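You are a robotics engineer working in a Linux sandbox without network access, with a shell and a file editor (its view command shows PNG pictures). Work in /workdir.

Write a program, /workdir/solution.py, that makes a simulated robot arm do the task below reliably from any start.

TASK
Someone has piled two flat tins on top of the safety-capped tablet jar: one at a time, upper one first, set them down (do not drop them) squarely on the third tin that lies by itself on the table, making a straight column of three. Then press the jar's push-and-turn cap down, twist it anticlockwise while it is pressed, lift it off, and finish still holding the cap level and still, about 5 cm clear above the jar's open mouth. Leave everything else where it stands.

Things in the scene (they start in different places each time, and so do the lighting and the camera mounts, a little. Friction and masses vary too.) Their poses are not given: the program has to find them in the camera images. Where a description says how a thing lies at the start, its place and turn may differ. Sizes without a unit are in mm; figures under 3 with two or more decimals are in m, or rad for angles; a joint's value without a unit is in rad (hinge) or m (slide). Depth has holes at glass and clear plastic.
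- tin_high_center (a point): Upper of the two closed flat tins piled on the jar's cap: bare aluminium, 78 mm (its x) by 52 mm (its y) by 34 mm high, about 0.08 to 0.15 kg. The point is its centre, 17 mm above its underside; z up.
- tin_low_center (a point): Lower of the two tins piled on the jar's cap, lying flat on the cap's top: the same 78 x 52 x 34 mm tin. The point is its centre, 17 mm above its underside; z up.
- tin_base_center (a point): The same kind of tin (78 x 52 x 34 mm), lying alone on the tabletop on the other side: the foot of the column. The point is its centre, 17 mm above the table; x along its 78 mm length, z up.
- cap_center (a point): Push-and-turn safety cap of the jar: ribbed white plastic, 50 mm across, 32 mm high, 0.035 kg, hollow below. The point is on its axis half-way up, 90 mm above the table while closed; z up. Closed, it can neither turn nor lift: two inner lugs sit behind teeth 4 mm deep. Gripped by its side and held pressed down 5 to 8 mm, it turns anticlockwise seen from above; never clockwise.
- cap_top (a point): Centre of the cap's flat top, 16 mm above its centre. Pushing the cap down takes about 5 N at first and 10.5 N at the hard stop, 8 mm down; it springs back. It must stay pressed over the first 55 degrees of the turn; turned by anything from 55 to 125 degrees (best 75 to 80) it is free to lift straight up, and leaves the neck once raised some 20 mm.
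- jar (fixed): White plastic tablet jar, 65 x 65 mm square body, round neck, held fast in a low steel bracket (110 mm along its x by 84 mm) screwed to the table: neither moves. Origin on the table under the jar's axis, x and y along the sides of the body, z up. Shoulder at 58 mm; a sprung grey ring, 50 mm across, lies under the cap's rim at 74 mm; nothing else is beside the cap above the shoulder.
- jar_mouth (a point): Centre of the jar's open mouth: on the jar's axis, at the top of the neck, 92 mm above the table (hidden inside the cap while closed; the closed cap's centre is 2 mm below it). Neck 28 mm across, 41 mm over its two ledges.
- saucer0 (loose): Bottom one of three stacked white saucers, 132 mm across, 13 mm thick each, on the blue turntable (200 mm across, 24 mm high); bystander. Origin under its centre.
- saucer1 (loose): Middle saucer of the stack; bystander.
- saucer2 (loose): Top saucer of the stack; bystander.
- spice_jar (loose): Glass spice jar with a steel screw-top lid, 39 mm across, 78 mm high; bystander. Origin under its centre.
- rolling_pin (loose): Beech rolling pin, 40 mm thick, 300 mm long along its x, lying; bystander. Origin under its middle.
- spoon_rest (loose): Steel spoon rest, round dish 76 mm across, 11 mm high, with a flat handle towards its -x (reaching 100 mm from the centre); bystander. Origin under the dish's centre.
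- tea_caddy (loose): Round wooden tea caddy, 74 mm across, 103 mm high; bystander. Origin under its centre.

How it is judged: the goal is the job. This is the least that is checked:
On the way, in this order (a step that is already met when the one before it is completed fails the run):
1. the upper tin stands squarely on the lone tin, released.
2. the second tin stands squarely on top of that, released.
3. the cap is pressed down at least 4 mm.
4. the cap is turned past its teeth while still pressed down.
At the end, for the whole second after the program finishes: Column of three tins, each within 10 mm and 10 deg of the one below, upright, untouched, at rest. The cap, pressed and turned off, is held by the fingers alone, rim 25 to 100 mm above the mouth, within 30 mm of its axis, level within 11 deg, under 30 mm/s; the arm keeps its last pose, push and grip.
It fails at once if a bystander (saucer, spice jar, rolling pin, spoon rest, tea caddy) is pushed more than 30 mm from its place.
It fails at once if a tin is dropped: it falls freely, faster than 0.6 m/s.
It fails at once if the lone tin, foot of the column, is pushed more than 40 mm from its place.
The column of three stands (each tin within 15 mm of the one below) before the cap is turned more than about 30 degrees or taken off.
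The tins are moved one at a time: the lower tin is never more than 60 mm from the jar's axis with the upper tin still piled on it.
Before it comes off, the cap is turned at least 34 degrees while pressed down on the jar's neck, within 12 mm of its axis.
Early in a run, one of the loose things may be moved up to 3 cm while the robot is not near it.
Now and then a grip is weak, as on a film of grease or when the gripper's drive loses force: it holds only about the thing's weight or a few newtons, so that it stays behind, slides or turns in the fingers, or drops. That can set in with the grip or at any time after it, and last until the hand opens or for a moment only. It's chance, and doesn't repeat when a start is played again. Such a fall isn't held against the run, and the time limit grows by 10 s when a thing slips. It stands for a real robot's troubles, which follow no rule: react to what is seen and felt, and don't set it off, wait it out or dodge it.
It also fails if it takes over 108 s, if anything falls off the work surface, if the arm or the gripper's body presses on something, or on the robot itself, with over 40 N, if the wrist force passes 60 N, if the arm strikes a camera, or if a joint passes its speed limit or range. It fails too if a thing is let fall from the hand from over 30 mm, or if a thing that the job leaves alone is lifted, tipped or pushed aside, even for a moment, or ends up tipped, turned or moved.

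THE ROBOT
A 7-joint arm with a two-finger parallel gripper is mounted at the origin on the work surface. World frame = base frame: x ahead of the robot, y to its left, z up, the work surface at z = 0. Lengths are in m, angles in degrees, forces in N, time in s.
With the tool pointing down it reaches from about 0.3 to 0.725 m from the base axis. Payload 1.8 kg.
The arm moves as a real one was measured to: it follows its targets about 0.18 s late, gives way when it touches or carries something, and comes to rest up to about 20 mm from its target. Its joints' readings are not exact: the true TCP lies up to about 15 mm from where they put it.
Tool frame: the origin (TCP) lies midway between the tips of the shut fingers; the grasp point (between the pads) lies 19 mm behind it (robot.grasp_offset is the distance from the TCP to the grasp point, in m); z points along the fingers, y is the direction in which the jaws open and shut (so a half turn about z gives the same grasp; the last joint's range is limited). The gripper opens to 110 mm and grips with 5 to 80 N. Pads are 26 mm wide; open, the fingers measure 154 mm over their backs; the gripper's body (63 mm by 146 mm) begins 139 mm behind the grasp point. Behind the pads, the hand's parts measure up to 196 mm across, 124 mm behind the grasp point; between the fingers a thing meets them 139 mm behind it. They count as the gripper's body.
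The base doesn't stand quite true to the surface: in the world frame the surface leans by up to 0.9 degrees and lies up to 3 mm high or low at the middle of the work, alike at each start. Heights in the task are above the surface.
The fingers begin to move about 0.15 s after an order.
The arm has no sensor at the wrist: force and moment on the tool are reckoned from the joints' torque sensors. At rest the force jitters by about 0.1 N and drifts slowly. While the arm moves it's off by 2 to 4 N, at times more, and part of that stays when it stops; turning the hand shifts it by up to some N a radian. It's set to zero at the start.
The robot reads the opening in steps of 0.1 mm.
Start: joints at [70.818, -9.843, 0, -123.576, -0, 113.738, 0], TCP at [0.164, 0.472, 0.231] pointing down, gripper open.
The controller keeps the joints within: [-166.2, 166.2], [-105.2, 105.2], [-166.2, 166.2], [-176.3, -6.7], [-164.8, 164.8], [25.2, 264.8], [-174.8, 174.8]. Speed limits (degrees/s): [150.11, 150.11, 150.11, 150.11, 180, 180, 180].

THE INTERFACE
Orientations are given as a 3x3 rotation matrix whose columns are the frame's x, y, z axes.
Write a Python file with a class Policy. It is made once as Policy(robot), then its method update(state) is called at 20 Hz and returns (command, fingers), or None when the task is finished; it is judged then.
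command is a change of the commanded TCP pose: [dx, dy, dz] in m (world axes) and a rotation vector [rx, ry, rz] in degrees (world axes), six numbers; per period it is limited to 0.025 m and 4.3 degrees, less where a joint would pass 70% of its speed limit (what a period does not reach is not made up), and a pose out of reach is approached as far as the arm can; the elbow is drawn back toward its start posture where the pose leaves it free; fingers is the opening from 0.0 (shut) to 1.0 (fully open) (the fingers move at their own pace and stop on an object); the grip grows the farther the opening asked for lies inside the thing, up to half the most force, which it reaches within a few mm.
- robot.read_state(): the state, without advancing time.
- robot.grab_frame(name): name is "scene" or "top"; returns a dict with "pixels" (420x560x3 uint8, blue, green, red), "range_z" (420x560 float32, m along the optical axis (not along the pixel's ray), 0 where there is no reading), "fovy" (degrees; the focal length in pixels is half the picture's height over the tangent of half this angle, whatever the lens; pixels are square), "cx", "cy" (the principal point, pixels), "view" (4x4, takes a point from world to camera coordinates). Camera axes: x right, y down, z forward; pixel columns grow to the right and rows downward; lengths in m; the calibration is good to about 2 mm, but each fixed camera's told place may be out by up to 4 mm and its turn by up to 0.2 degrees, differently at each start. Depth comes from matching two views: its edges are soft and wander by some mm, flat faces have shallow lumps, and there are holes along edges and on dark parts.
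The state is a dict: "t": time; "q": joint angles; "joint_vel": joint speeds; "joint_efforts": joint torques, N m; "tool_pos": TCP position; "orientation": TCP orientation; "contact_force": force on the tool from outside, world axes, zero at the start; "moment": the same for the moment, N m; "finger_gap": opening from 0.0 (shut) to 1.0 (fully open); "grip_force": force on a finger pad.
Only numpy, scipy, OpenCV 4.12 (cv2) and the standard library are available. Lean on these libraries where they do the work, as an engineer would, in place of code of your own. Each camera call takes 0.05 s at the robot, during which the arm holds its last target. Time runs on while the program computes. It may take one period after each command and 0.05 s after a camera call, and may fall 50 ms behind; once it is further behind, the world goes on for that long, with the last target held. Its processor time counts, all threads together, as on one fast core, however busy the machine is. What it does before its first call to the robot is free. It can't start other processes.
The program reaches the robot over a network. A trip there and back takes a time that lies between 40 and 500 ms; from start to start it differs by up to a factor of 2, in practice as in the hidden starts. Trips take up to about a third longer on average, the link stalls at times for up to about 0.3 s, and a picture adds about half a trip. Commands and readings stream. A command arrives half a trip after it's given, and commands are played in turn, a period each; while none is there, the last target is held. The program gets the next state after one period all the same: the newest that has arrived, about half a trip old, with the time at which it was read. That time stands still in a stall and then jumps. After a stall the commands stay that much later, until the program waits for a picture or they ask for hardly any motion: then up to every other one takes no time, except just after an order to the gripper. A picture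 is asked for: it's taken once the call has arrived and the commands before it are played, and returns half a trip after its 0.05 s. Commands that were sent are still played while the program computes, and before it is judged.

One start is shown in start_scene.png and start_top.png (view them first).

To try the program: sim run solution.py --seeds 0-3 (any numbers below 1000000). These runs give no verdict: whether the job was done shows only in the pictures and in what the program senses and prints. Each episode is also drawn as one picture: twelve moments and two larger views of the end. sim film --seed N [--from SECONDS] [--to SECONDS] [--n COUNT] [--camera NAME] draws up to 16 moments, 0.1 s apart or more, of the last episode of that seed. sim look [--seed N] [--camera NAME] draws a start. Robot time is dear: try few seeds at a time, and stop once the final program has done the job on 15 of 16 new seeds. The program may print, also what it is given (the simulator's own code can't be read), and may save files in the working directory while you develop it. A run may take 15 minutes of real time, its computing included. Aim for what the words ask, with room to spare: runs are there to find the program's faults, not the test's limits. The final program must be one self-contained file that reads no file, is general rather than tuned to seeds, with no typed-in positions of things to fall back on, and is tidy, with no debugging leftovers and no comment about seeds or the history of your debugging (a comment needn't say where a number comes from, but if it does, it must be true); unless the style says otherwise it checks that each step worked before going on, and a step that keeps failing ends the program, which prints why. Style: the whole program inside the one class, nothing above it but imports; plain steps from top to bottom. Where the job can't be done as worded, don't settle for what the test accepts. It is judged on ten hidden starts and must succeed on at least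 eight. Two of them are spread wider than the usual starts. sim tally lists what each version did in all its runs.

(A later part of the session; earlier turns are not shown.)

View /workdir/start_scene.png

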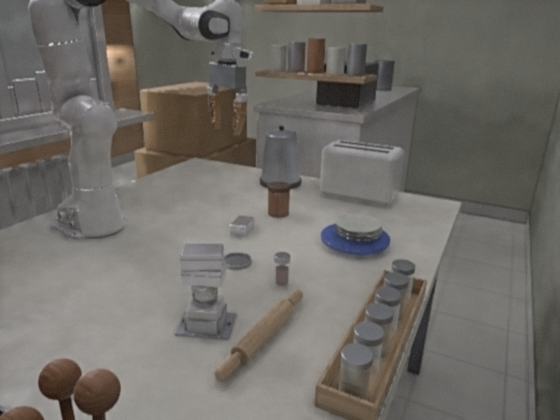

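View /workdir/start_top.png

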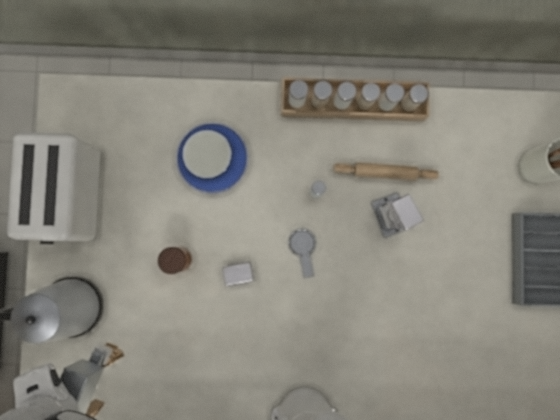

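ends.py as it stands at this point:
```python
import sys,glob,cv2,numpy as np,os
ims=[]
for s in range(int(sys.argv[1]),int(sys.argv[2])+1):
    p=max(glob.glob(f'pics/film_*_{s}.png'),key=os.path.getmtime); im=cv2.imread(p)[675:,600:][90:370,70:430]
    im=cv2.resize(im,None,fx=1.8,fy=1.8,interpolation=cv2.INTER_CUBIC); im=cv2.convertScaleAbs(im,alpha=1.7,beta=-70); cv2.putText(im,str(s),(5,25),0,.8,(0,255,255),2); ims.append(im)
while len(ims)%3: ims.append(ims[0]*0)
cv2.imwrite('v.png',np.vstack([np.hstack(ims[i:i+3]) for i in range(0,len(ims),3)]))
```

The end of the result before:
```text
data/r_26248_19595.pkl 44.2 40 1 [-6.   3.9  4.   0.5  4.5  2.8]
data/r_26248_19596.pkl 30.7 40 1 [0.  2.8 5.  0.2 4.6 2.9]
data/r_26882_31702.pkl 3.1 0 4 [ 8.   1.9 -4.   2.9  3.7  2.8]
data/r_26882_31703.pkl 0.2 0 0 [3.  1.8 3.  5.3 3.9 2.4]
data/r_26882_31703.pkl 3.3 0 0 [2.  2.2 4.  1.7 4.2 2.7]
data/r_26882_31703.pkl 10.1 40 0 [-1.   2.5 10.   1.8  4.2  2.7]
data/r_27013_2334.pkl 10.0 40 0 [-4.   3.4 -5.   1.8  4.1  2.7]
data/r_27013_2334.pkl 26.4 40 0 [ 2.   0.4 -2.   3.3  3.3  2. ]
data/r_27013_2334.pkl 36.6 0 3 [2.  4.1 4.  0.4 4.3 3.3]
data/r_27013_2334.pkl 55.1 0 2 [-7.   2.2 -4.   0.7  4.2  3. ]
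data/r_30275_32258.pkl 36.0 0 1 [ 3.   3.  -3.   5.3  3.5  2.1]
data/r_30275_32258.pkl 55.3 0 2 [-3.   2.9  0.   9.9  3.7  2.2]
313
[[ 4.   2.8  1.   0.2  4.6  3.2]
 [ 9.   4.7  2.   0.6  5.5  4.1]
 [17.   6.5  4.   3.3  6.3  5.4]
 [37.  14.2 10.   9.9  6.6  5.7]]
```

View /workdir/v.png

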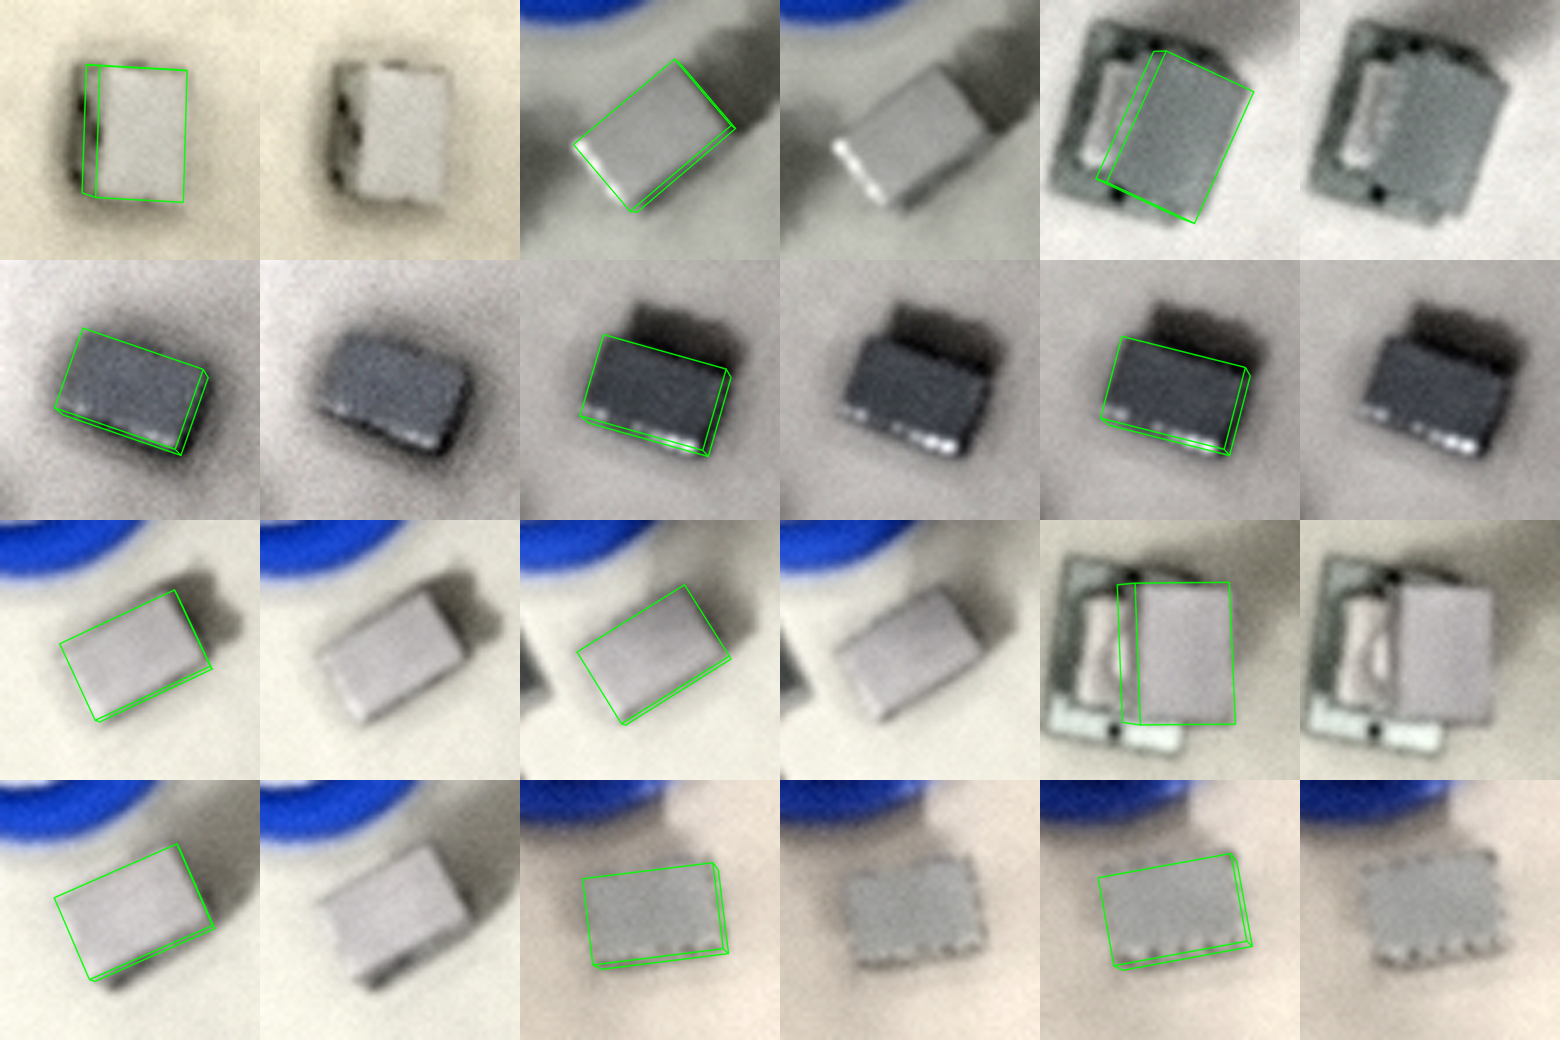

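```bash
cd /workdir && sim run solution.py --seeds 160 | grep -v drawn
```

```text
seed 160: ran (73.96 s, 2.1 s of it while the program computed)
  peaks (forces smoothed over 0.04 s; joint_speed as a share of its limit): {'wrist_N': 20.52, 'joint_speed': 0.57}
  printed:
     22.6 s  tin 2 is 7.7 mm and 4 deg off the one below
     36.3 s  tin 2 is 3.4 mm and 0 deg off the one below
     56.5 s  tin 3 is 0.3 mm and 1 deg off the one below
     66.9 s  cap pressed: the hand sank 8.5 mm
     69.1 s  cap turned 79 deg
     72.3 s  done: the column stands and the cap is held above the jar
1 run
```

```bash
cd /workdir && sim run solution.py --seeds 170-173 | grep -v drawn
```

```text
seed 170: ran (55.51 s, 2.0 s of it while the program computed)
  peaks (forces smoothed over 0.04 s; joint_speed as a share of its limit): {'wrist_N': 23.02, 'joint_speed': 0.47}
  printed:
     21.9 s  tin 2 is 4.5 mm and 0 deg off the one below
     39.6 s  tin 3 is 2.8 mm and 1 deg off the one below
     48.6 s  cap pressed: the hand sank 8.4 mm
     50.8 s  cap turned 79 deg
     53.9 s  done: the column stands and the cap is held above the jar
seed 171: ran (54.2 s, 2.02 s of it while the program computed)
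  peaks (forces smoothed over 0.04 s; joint_speed as a share of its limit): {'wrist_N': 21.18, 'joint_speed': 0.42}
  printed:
     21.5 s  tin 2 is 5.5 mm and 0 deg off the one below
     38.8 s  tin 3 is 0.9 mm and 3 deg off the one below
     47.2 s  cap pressed: the hand sank 8.4 mm
     49.5 s  cap turned 79 deg
     52.6 s  done: the column stands and the cap is held above the jar
seed 172: ran (56.28 s, 1.98 s of it while the program computed)
  peaks (forces smoothed over 0.04 s; joint_speed as a share of its limit): {'wrist_N': 25.39, 'joint_speed': 0.44}
  printed:
     20.6 s  tin 2 is 3.2 mm and 0 deg off the one below
     38.6 s  tin 3 is 2.1 mm and 0 deg off the one below
     49.5 s  cap pressed: the hand sank 8.4 mm
     51.7 s  cap turned 80 deg
     54.7 s  done: the column stands and the cap is held above the jar
seed 173: ran (56.78 s, 1.93 s of it while the program computed)
  peaks (forces smoothed over 0.04 s; joint_speed as a share of its limit): {'wrist_N': 22.04, 'joint_speed': 0.45}
  printed:
     22.4 s  tin 2 is 2.6 mm and 3 deg off the one below
     40.4 s  tin 3 is 2.6 mm and 4 deg off the one below
     49.6 s  cap pressed: the hand sank 8.7 mm
     51.9 s  cap turned 80 deg
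     55.1 s  done: the column stands and the cap is held above the jar
4 run
```

```bash
cd /workdir && sim run solution.py --seeds 174-177 | grep -v drawn
```

```text
seed 174: ran (66.72 s, 1.97 s of it while the program computed)
  peaks (forces smoothed over 0.04 s; joint_speed as a share of its limit): {'wrist_N': 22.0, 'joint_speed': 0.52}
  printed:
     25.6 s  tin 2 is 2.7 mm and 2 deg off the one below
     32.3 s  poor grip: 51 mm, 5 N
     49.4 s  tin 3 is 1.8 mm and 2 deg off the one below
     59.1 s  cap pressed: the hand sank 8.6 mm
     61.4 s  cap turned 79 deg
     65.1 s  done: the column stands and the cap is held above the jar
seed 175: ran (57.73 s, 1.95 s of it while the program computed)
  peaks (forces smoothed over 0.04 s; joint_speed as a share of its limit): {'wrist_N': 22.99, 'joint_speed': 0.42}
  printed:
     23.5 s  tin 2 is 1.2 mm and 1 deg off the one below
     36.0 s  the tin has slid or turned in the fingers: bedding it down with a light grip
     41.4 s  tin 3 is 1.3 mm and 3 deg off the one below
     50.6 s  cap pressed: the hand sank 8.6 mm
     52.9 s  cap turned 79 deg
     56.1 s  done: the column stands and the cap is held above the jar
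seed 176: ran (56.1 s, 1.97 s of it while the program computed)
  peaks (forces smoothed over 0.04 s; joint_speed as a share of its limit): {'wrist_N': 20.17, 'joint_speed': 0.48}
  printed:
     21.8 s  tin 2 is 2.9 mm and 1 deg off the one below
     40.3 s  tin 3 is 1.4 mm and 1 deg off the one below
     49.2 s  cap pressed: the hand sank 8.2 mm
     51.4 s  cap turned 80 deg
     54.5 s  done: the column stands and the cap is held above the jar
seed 177: ran (54.13 s, 1.93 s of it while the program computed)
  peaks (forces smoothed over 0.04 s; joint_speed as a share of its limit): {'wrist_N': 19.66, 'joint_speed': 0.44}
  printed:
     21.2 s  tin 2 is 3.3 mm and 0 deg off the one below
     38.1 s  tin 3 is 2.3 mm and 0 deg off the one below
     47.3 s  cap pressed: the hand sank 8.7 mm
     49.6 s  cap turned 79 deg
     52.6 s  done: the column stands and the cap is held above the jar
4 run
```

```bash
cd /workdir && sim run solution.py --seeds 178-181 | grep -v drawn
```

```text
seed 178: ran (54.9 s, 1.92 s of it while the program computed)
  peaks (forces smoothed over 0.04 s; joint_speed as a share of its limit): {'wrist_N': 22.44, 'joint_speed': 0.45}
  printed:
     21.7 s  tin 2 is 3.4 mm and 3 deg off the one below
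     39.6 s  tin 3 is 1.5 mm and 3 deg off the one below
     48.1 s  cap pressed: the hand sank 8.3 mm
     50.3 s  cap turned 79 deg
     53.4 s  done: the column stands and the cap is held above the jar
seed 179: ran (55.34 s, 1.96 s of it while the program computed)
  peaks (forces smoothed over 0.04 s; joint_speed as a share of its limit): {'wrist_N': 20.57, 'joint_speed': 0.45}
  printed:
     21.7 s  tin 2 is 1.7 mm and 1 deg off the one below
     40.1 s  tin 3 is 5.8 mm and 0 deg off the one below
     48.5 s  cap pressed: the hand sank 8.4 mm
     50.7 s  cap turned 79 deg
     53.8 s  done: the column stands and the cap is held above the jar
seed 180: ran (78.42 s, 2.5 s of it while the program computed)
  peaks (forces smoothed over 0.04 s; joint_speed as a share of its limit): {'wrist_N': 22.97, 'joint_speed': 0.43}
  printed:
     22.5 s  tin 2 is 1.4 mm and 1 deg off the one below
     29.8 s  it has slipped out of the fingers
     50.0 s  tin 3 is 1.2 mm and 2 deg off the one below
     58.5 s  the press failed: the hand sank 18.9 mm
     71.4 s  cap pressed: the hand sank 8.6 mm
     73.7 s  cap turned 79 deg
     76.8 s  done: the column stands and the cap is held above the jar
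seed 181: ran (73.04 s, 2.39 s of it while the program computed)
  peaks (forces smoothed over 0.04 s; joint_speed as a share of its limit): {'wrist_N': 20.71, 'joint_speed': 0.45}
  printed:
      9.8 s  poor grip: 52 mm, 2 N
     24.7 s  tin 2 is 5.6 mm and 2 deg off the one below
     33.4 s  it has slipped out of the fingers
     42.9 s  poor grip: 51 mm, 10 N
     56.7 s  tin 3 is 3.6 mm and 3 deg off the one below
     65.8 s  cap pressed: the hand sank 8.5 mm
     68.0 s  cap turned 79 deg
     71.3 s  done: the column stands and the cap is held above the jar
4 run
```

```bash
cd /workdir && sim run solution.py --seeds 182-185 | grep -v drawn; sim tally | tail -9; python3 ends.py 170 178; cp v.png ends_a.png; python3 ends.py 179 185; cp v.png ends_b.png
```

View /workdir/ends_a.png

View /workdir/ends_b.png

```text
seed 182: ran (55.27 s, 1.95 s of it while the program computed)
  peaks (forces smoothed over 0.04 s; joint_speed as a share of its limit): {'wrist_N': 22.59, 'joint_speed': 0.42}
  printed:
     22.0 s  tin 2 is 2.0 mm and 1 deg off the one below
     39.2 s  tin 3 is 2.0 mm and 3 deg off the one below
     48.3 s  cap pressed: the hand sank 8.4 mm
     50.5 s  cap turned 79 deg
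     53.7 s  done: the column stands and the cap is held above the jar
seed 183: ran (56.14 s, 1.92 s of it while the program computed)
  peaks (forces smoothed over 0.04 s; joint_speed as a share of its limit): {'wrist_N': 20.11, 'joint_speed': 0.47}
  printed:
     21.9 s  tin 2 is 3.2 mm and 0 deg off the one below
     40.0 s  tin 3 is 1.2 mm and 1 deg off the one below
     49.4 s  cap pressed: the hand sank 8.7 mm
     51.6 s  cap turned 80 deg
     54.7 s  done: the column stands and the cap is held above the jar
seed 184: ran (56.3 s, 1.93 s of it while the program computed)
  peaks (forces smoothed over 0.04 s; joint_speed as a share of its limit): {'wrist_N': 22.91, 'joint_speed': 0.42}
  printed:
     23.2 s  tin 2 is 2.0 mm and 1 deg off the one below
     41.8 s  tin 3 is 1.5 mm and 1 deg off the one below
     49.5 s  cap pressed: the hand sank 8.3 mm
     51.8 s  cap turned 79 deg
     54.8 s  done: the column stands and the cap is held above the jar
seed 185: ran (58.28 s, 1.93 s of it while the program computed)
  peaks (forces smoothed over 0.04 s; joint_speed as a share of its limit): {'wrist_N': 21.34, 'joint_speed': 0.42}
  printed:
     23.9 s  tin 2 is 1.2 mm and 4 deg off the one below
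     42.6 s  tin 3 is 5.2 mm and 2 deg off the one below
     51.2 s  cap pressed: the hand sank 8.4 mm
     53.4 s  cap turned 79 deg
     56.6 s  done: the column stands and the cap is held above the jar
4 run
version 14, solution.py: 13 runs, on seeds 109,116-127; peak wrist force 26 N, highest fall 0 mm, largest shift of a thing to be left alone 0 mm
version 15, dev.py: 1 runs, on seeds 126; peak wrist force 22 N, highest fall 0 mm, largest shift of a thing to be left alone 0 mm
version 16, solution.py: 13 runs, on seeds 126,130-141; peak wrist force 22 N, highest fall 0 mm, largest shift of a thing to be left alone 0 mm
version 17, dev.py: 1 runs, on seeds 139; peak wrist force 18 N, highest fall 0 mm, largest shift of a thing to be left alone 0 mm
version 18, dev.py: 1 runs, on seeds 139; peak wrist force 20 N, highest fall 0 mm, largest shift of a thing to be left alone 0 mm
version 19, dev.py: 1 runs, on seeds 139; peak wrist force 18 N, highest fall 0 mm, largest shift of a thing to be left alone 1 mm
version 20, solution.py: 12 runs, on seeds 150-161; peak wrist force 25 N, highest fall 0 mm, largest shift of a thing to be left alone 0 mm
version 21, dev.py: 1 runs, on seeds 160; peak wrist force 21 N, highest fall 0 mm, largest shift of a thing to be left alone 0 mm
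version 22, solution.py as it stands: 17 runs, on seeds 160,170-185; peak wrist force 25 N, highest fall 0 mm, largest shift of a thing to be left alone 0 mm
```

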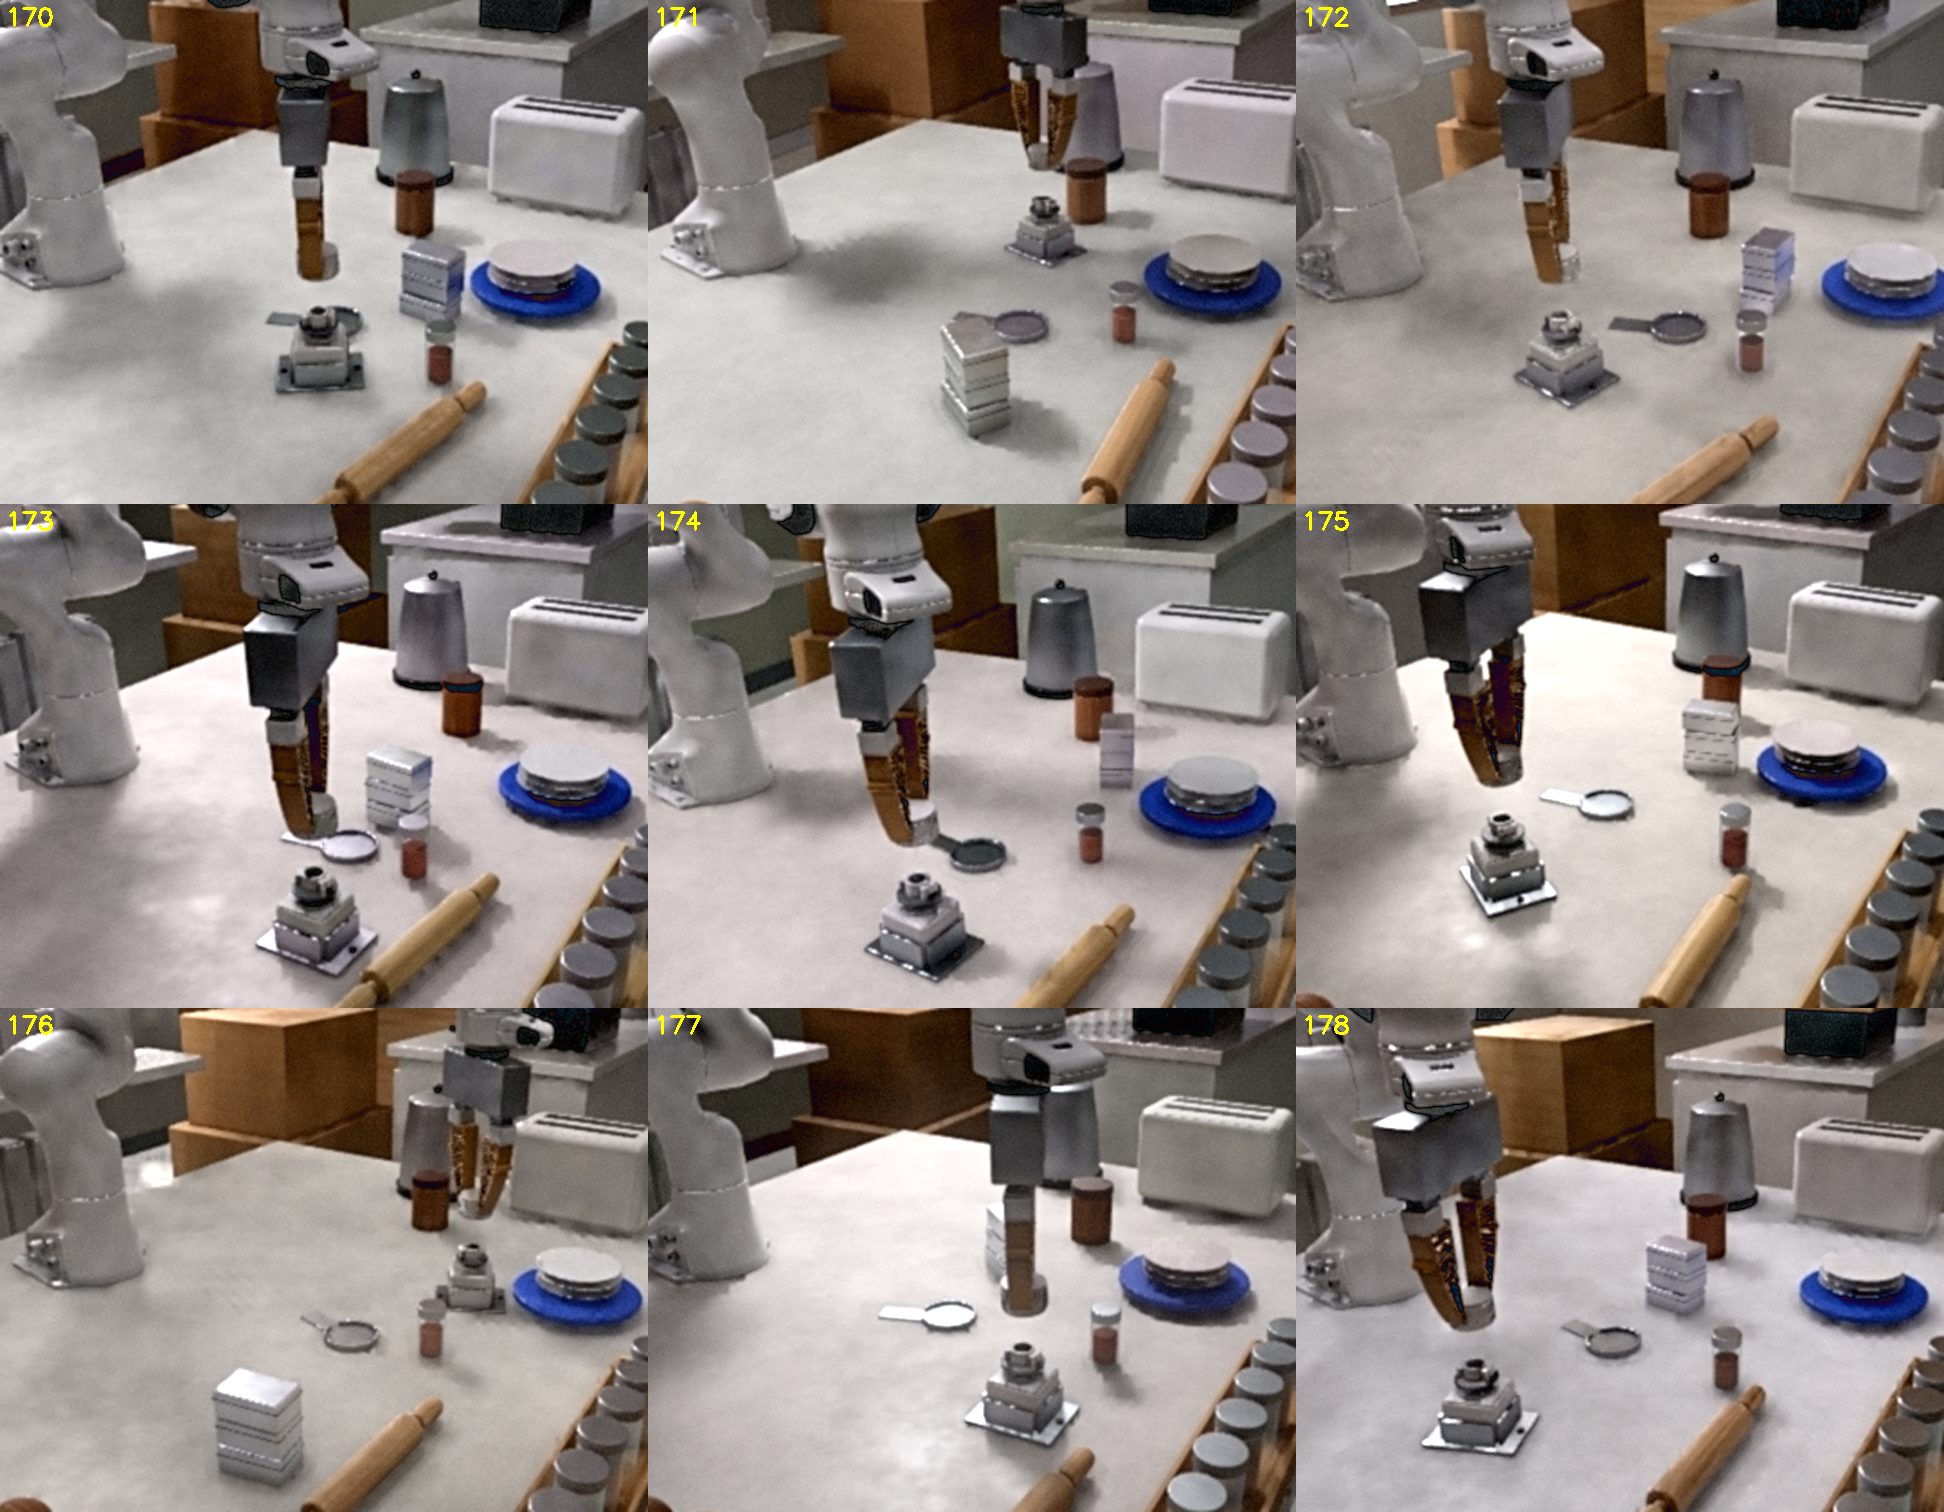

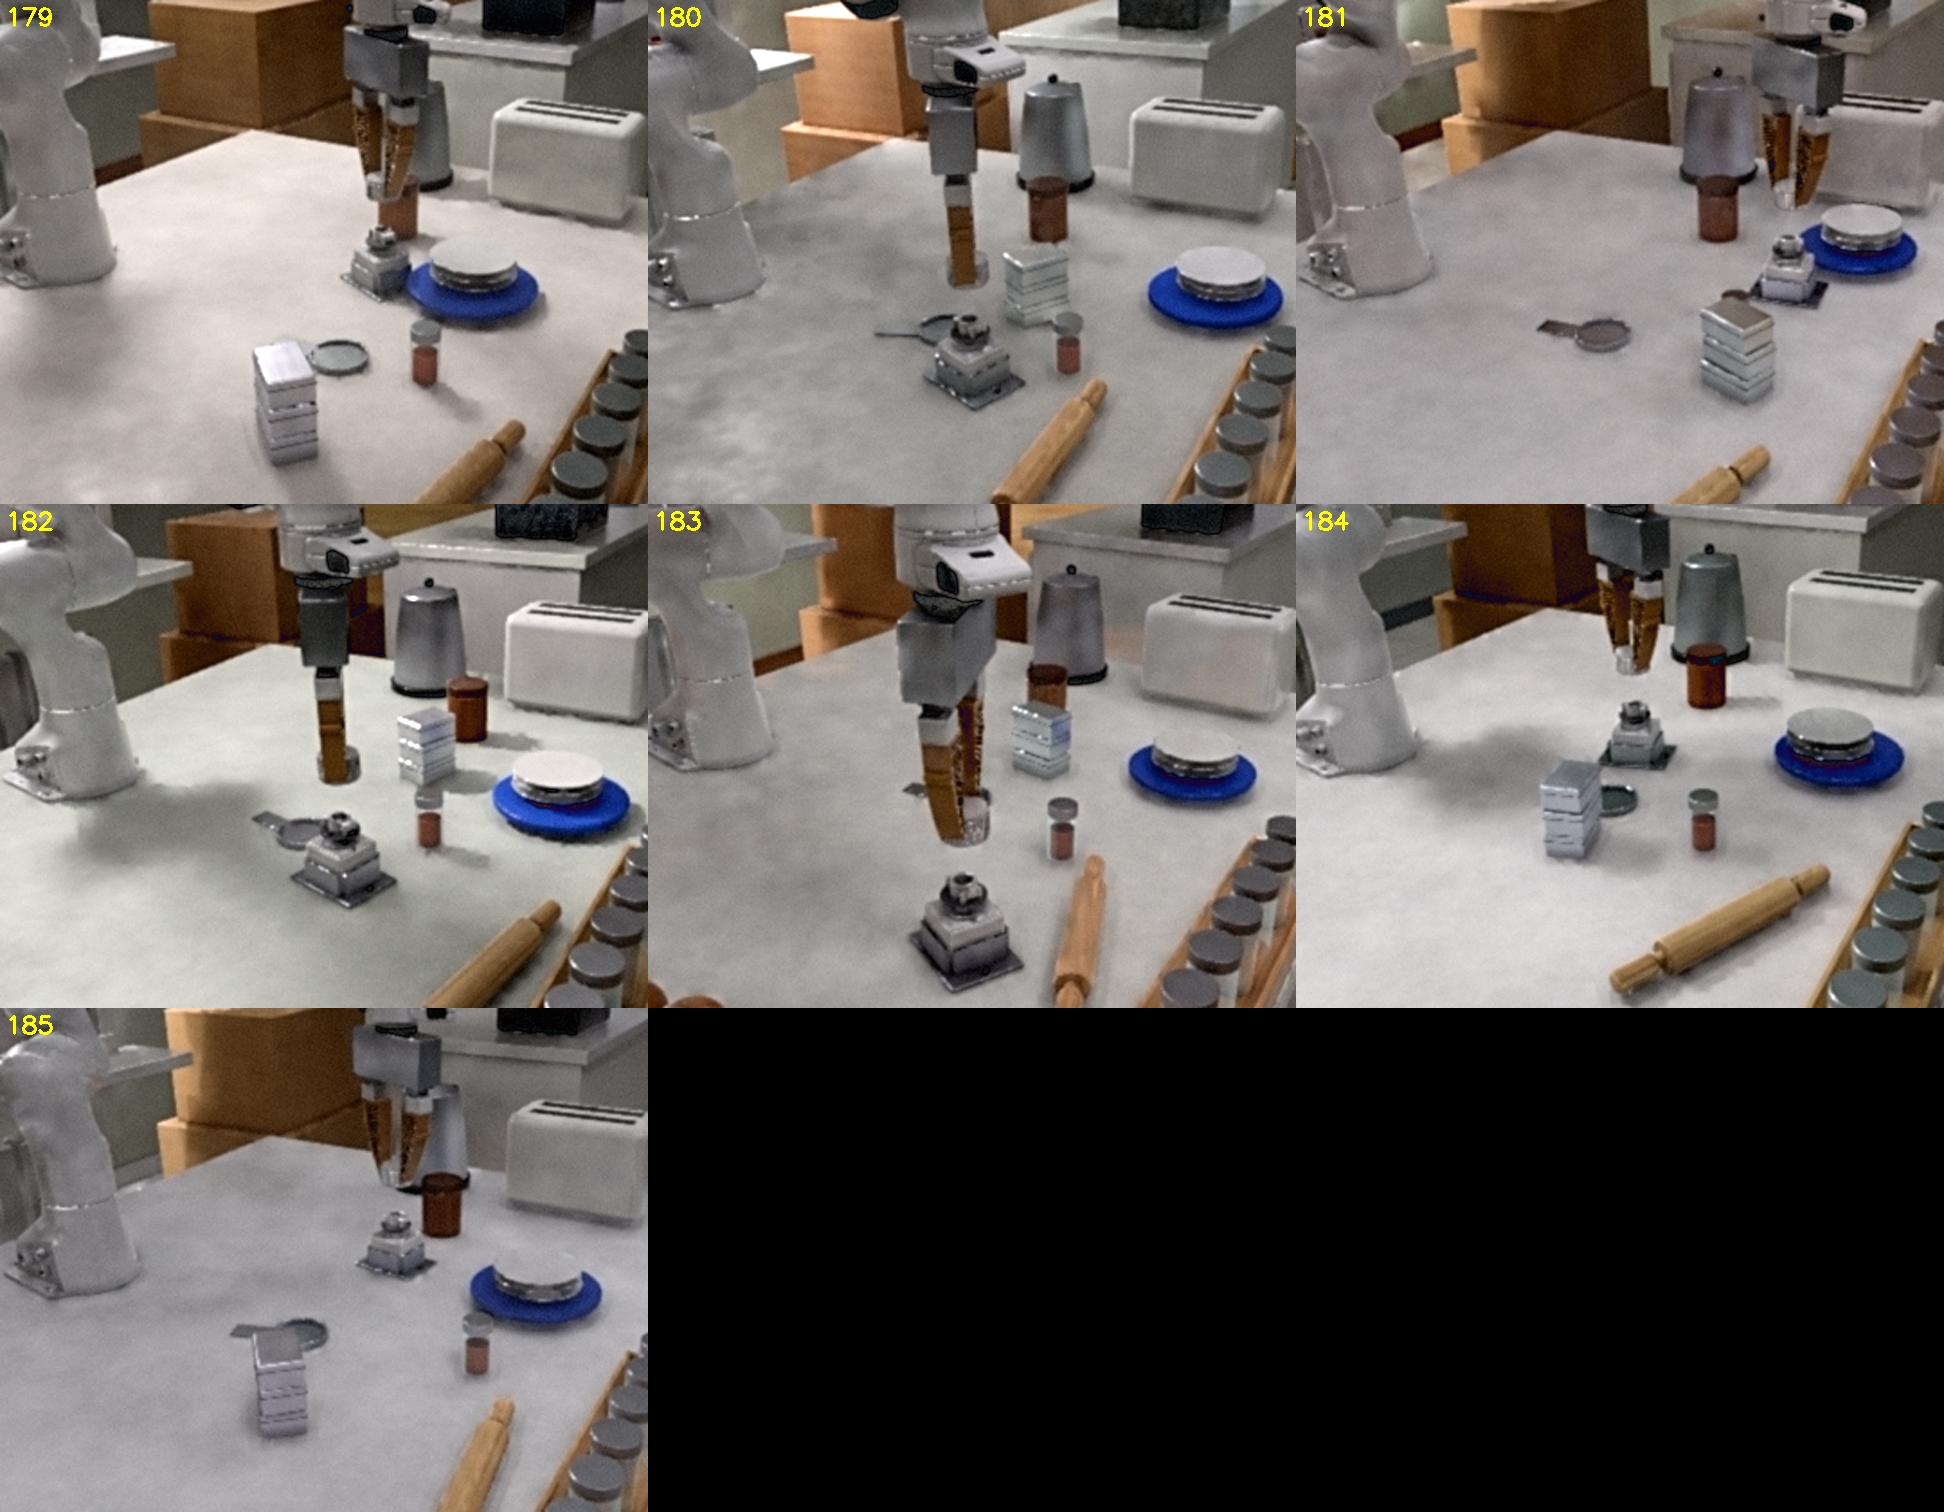

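```bash
cd /workdir && python3 -m pyflakes solution.py 2>&1 | head; grep -nE "seed|debug|open\(|pickle|TODO" solution.py; grep -nE "^[^ ]" solution.py; wc -l solution.py; sed -n '/def find_tins/,/def lid_edges/p' solution.py
```

```text
1:import itertools
2:from collections import deque
3:from types import SimpleNamespace
5:import cv2
6:import numpy as np
7:from scipy import ndimage
8:from scipy.optimize import least_squares
9:from scipy.signal import find_peaks
10:from scipy.spatial.transform import Rotation
13:class Policy:
816 solution.py
    def find_tins(self, frame):
        """Every tin that lies flat and uncovered: on the table, on the column or on the cap."""
        places = ((False, 1), (False, 2), (False, 3), (True, 1), (True, 2))
        heights = [on_jar * self.CAP_TOP + level * self.TIN[2] for on_jar, level in places]
        tins = []
        for index, lid, yaw, height in self.flat_tops(frame, heights, *self.TIN[:2]):
            on_jar, level = places[index]
            if index == 0 and height > heights[0] + 0.004:  # it has fallen onto something low
                lid[2] += height - heights[0]
            for turns, reach, step in ((np.arange(-32, 33, 4), 0.0105, 0.0015), (np.arange(-5, 6), 0.002, 0.0005)):
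                shifts = self.grid(self.X, self.Y, reach, step)
                # Colour is the sharper cue, but edges of what lies below can pass for the lid's; in depth they cannot.
                by_colour = [self.lid_score(frame, lid, yaw + turn, shifts) for turn in turns]
                by_depth = [self.step_score(frame, lid, yaw + turn, shifts) for turn in turns]
                scores = np.add(by_colour, by_depth)
                turn, shift = np.unravel_index(scores.argmax(), scores.shape)
                lid, yaw = lid + shifts[shift], yaw + turns[turn]
            pos = self.centre_lid(frame, lid, yaw) - self.TIN[2] / 2 * self.UP
            tins.append(SimpleNamespace(pos=pos, yaw=yaw, on_jar=on_jar, level=level, score=scores.max()))
        return tins

    def lid_edges(self, lid, yaw, grow):
```

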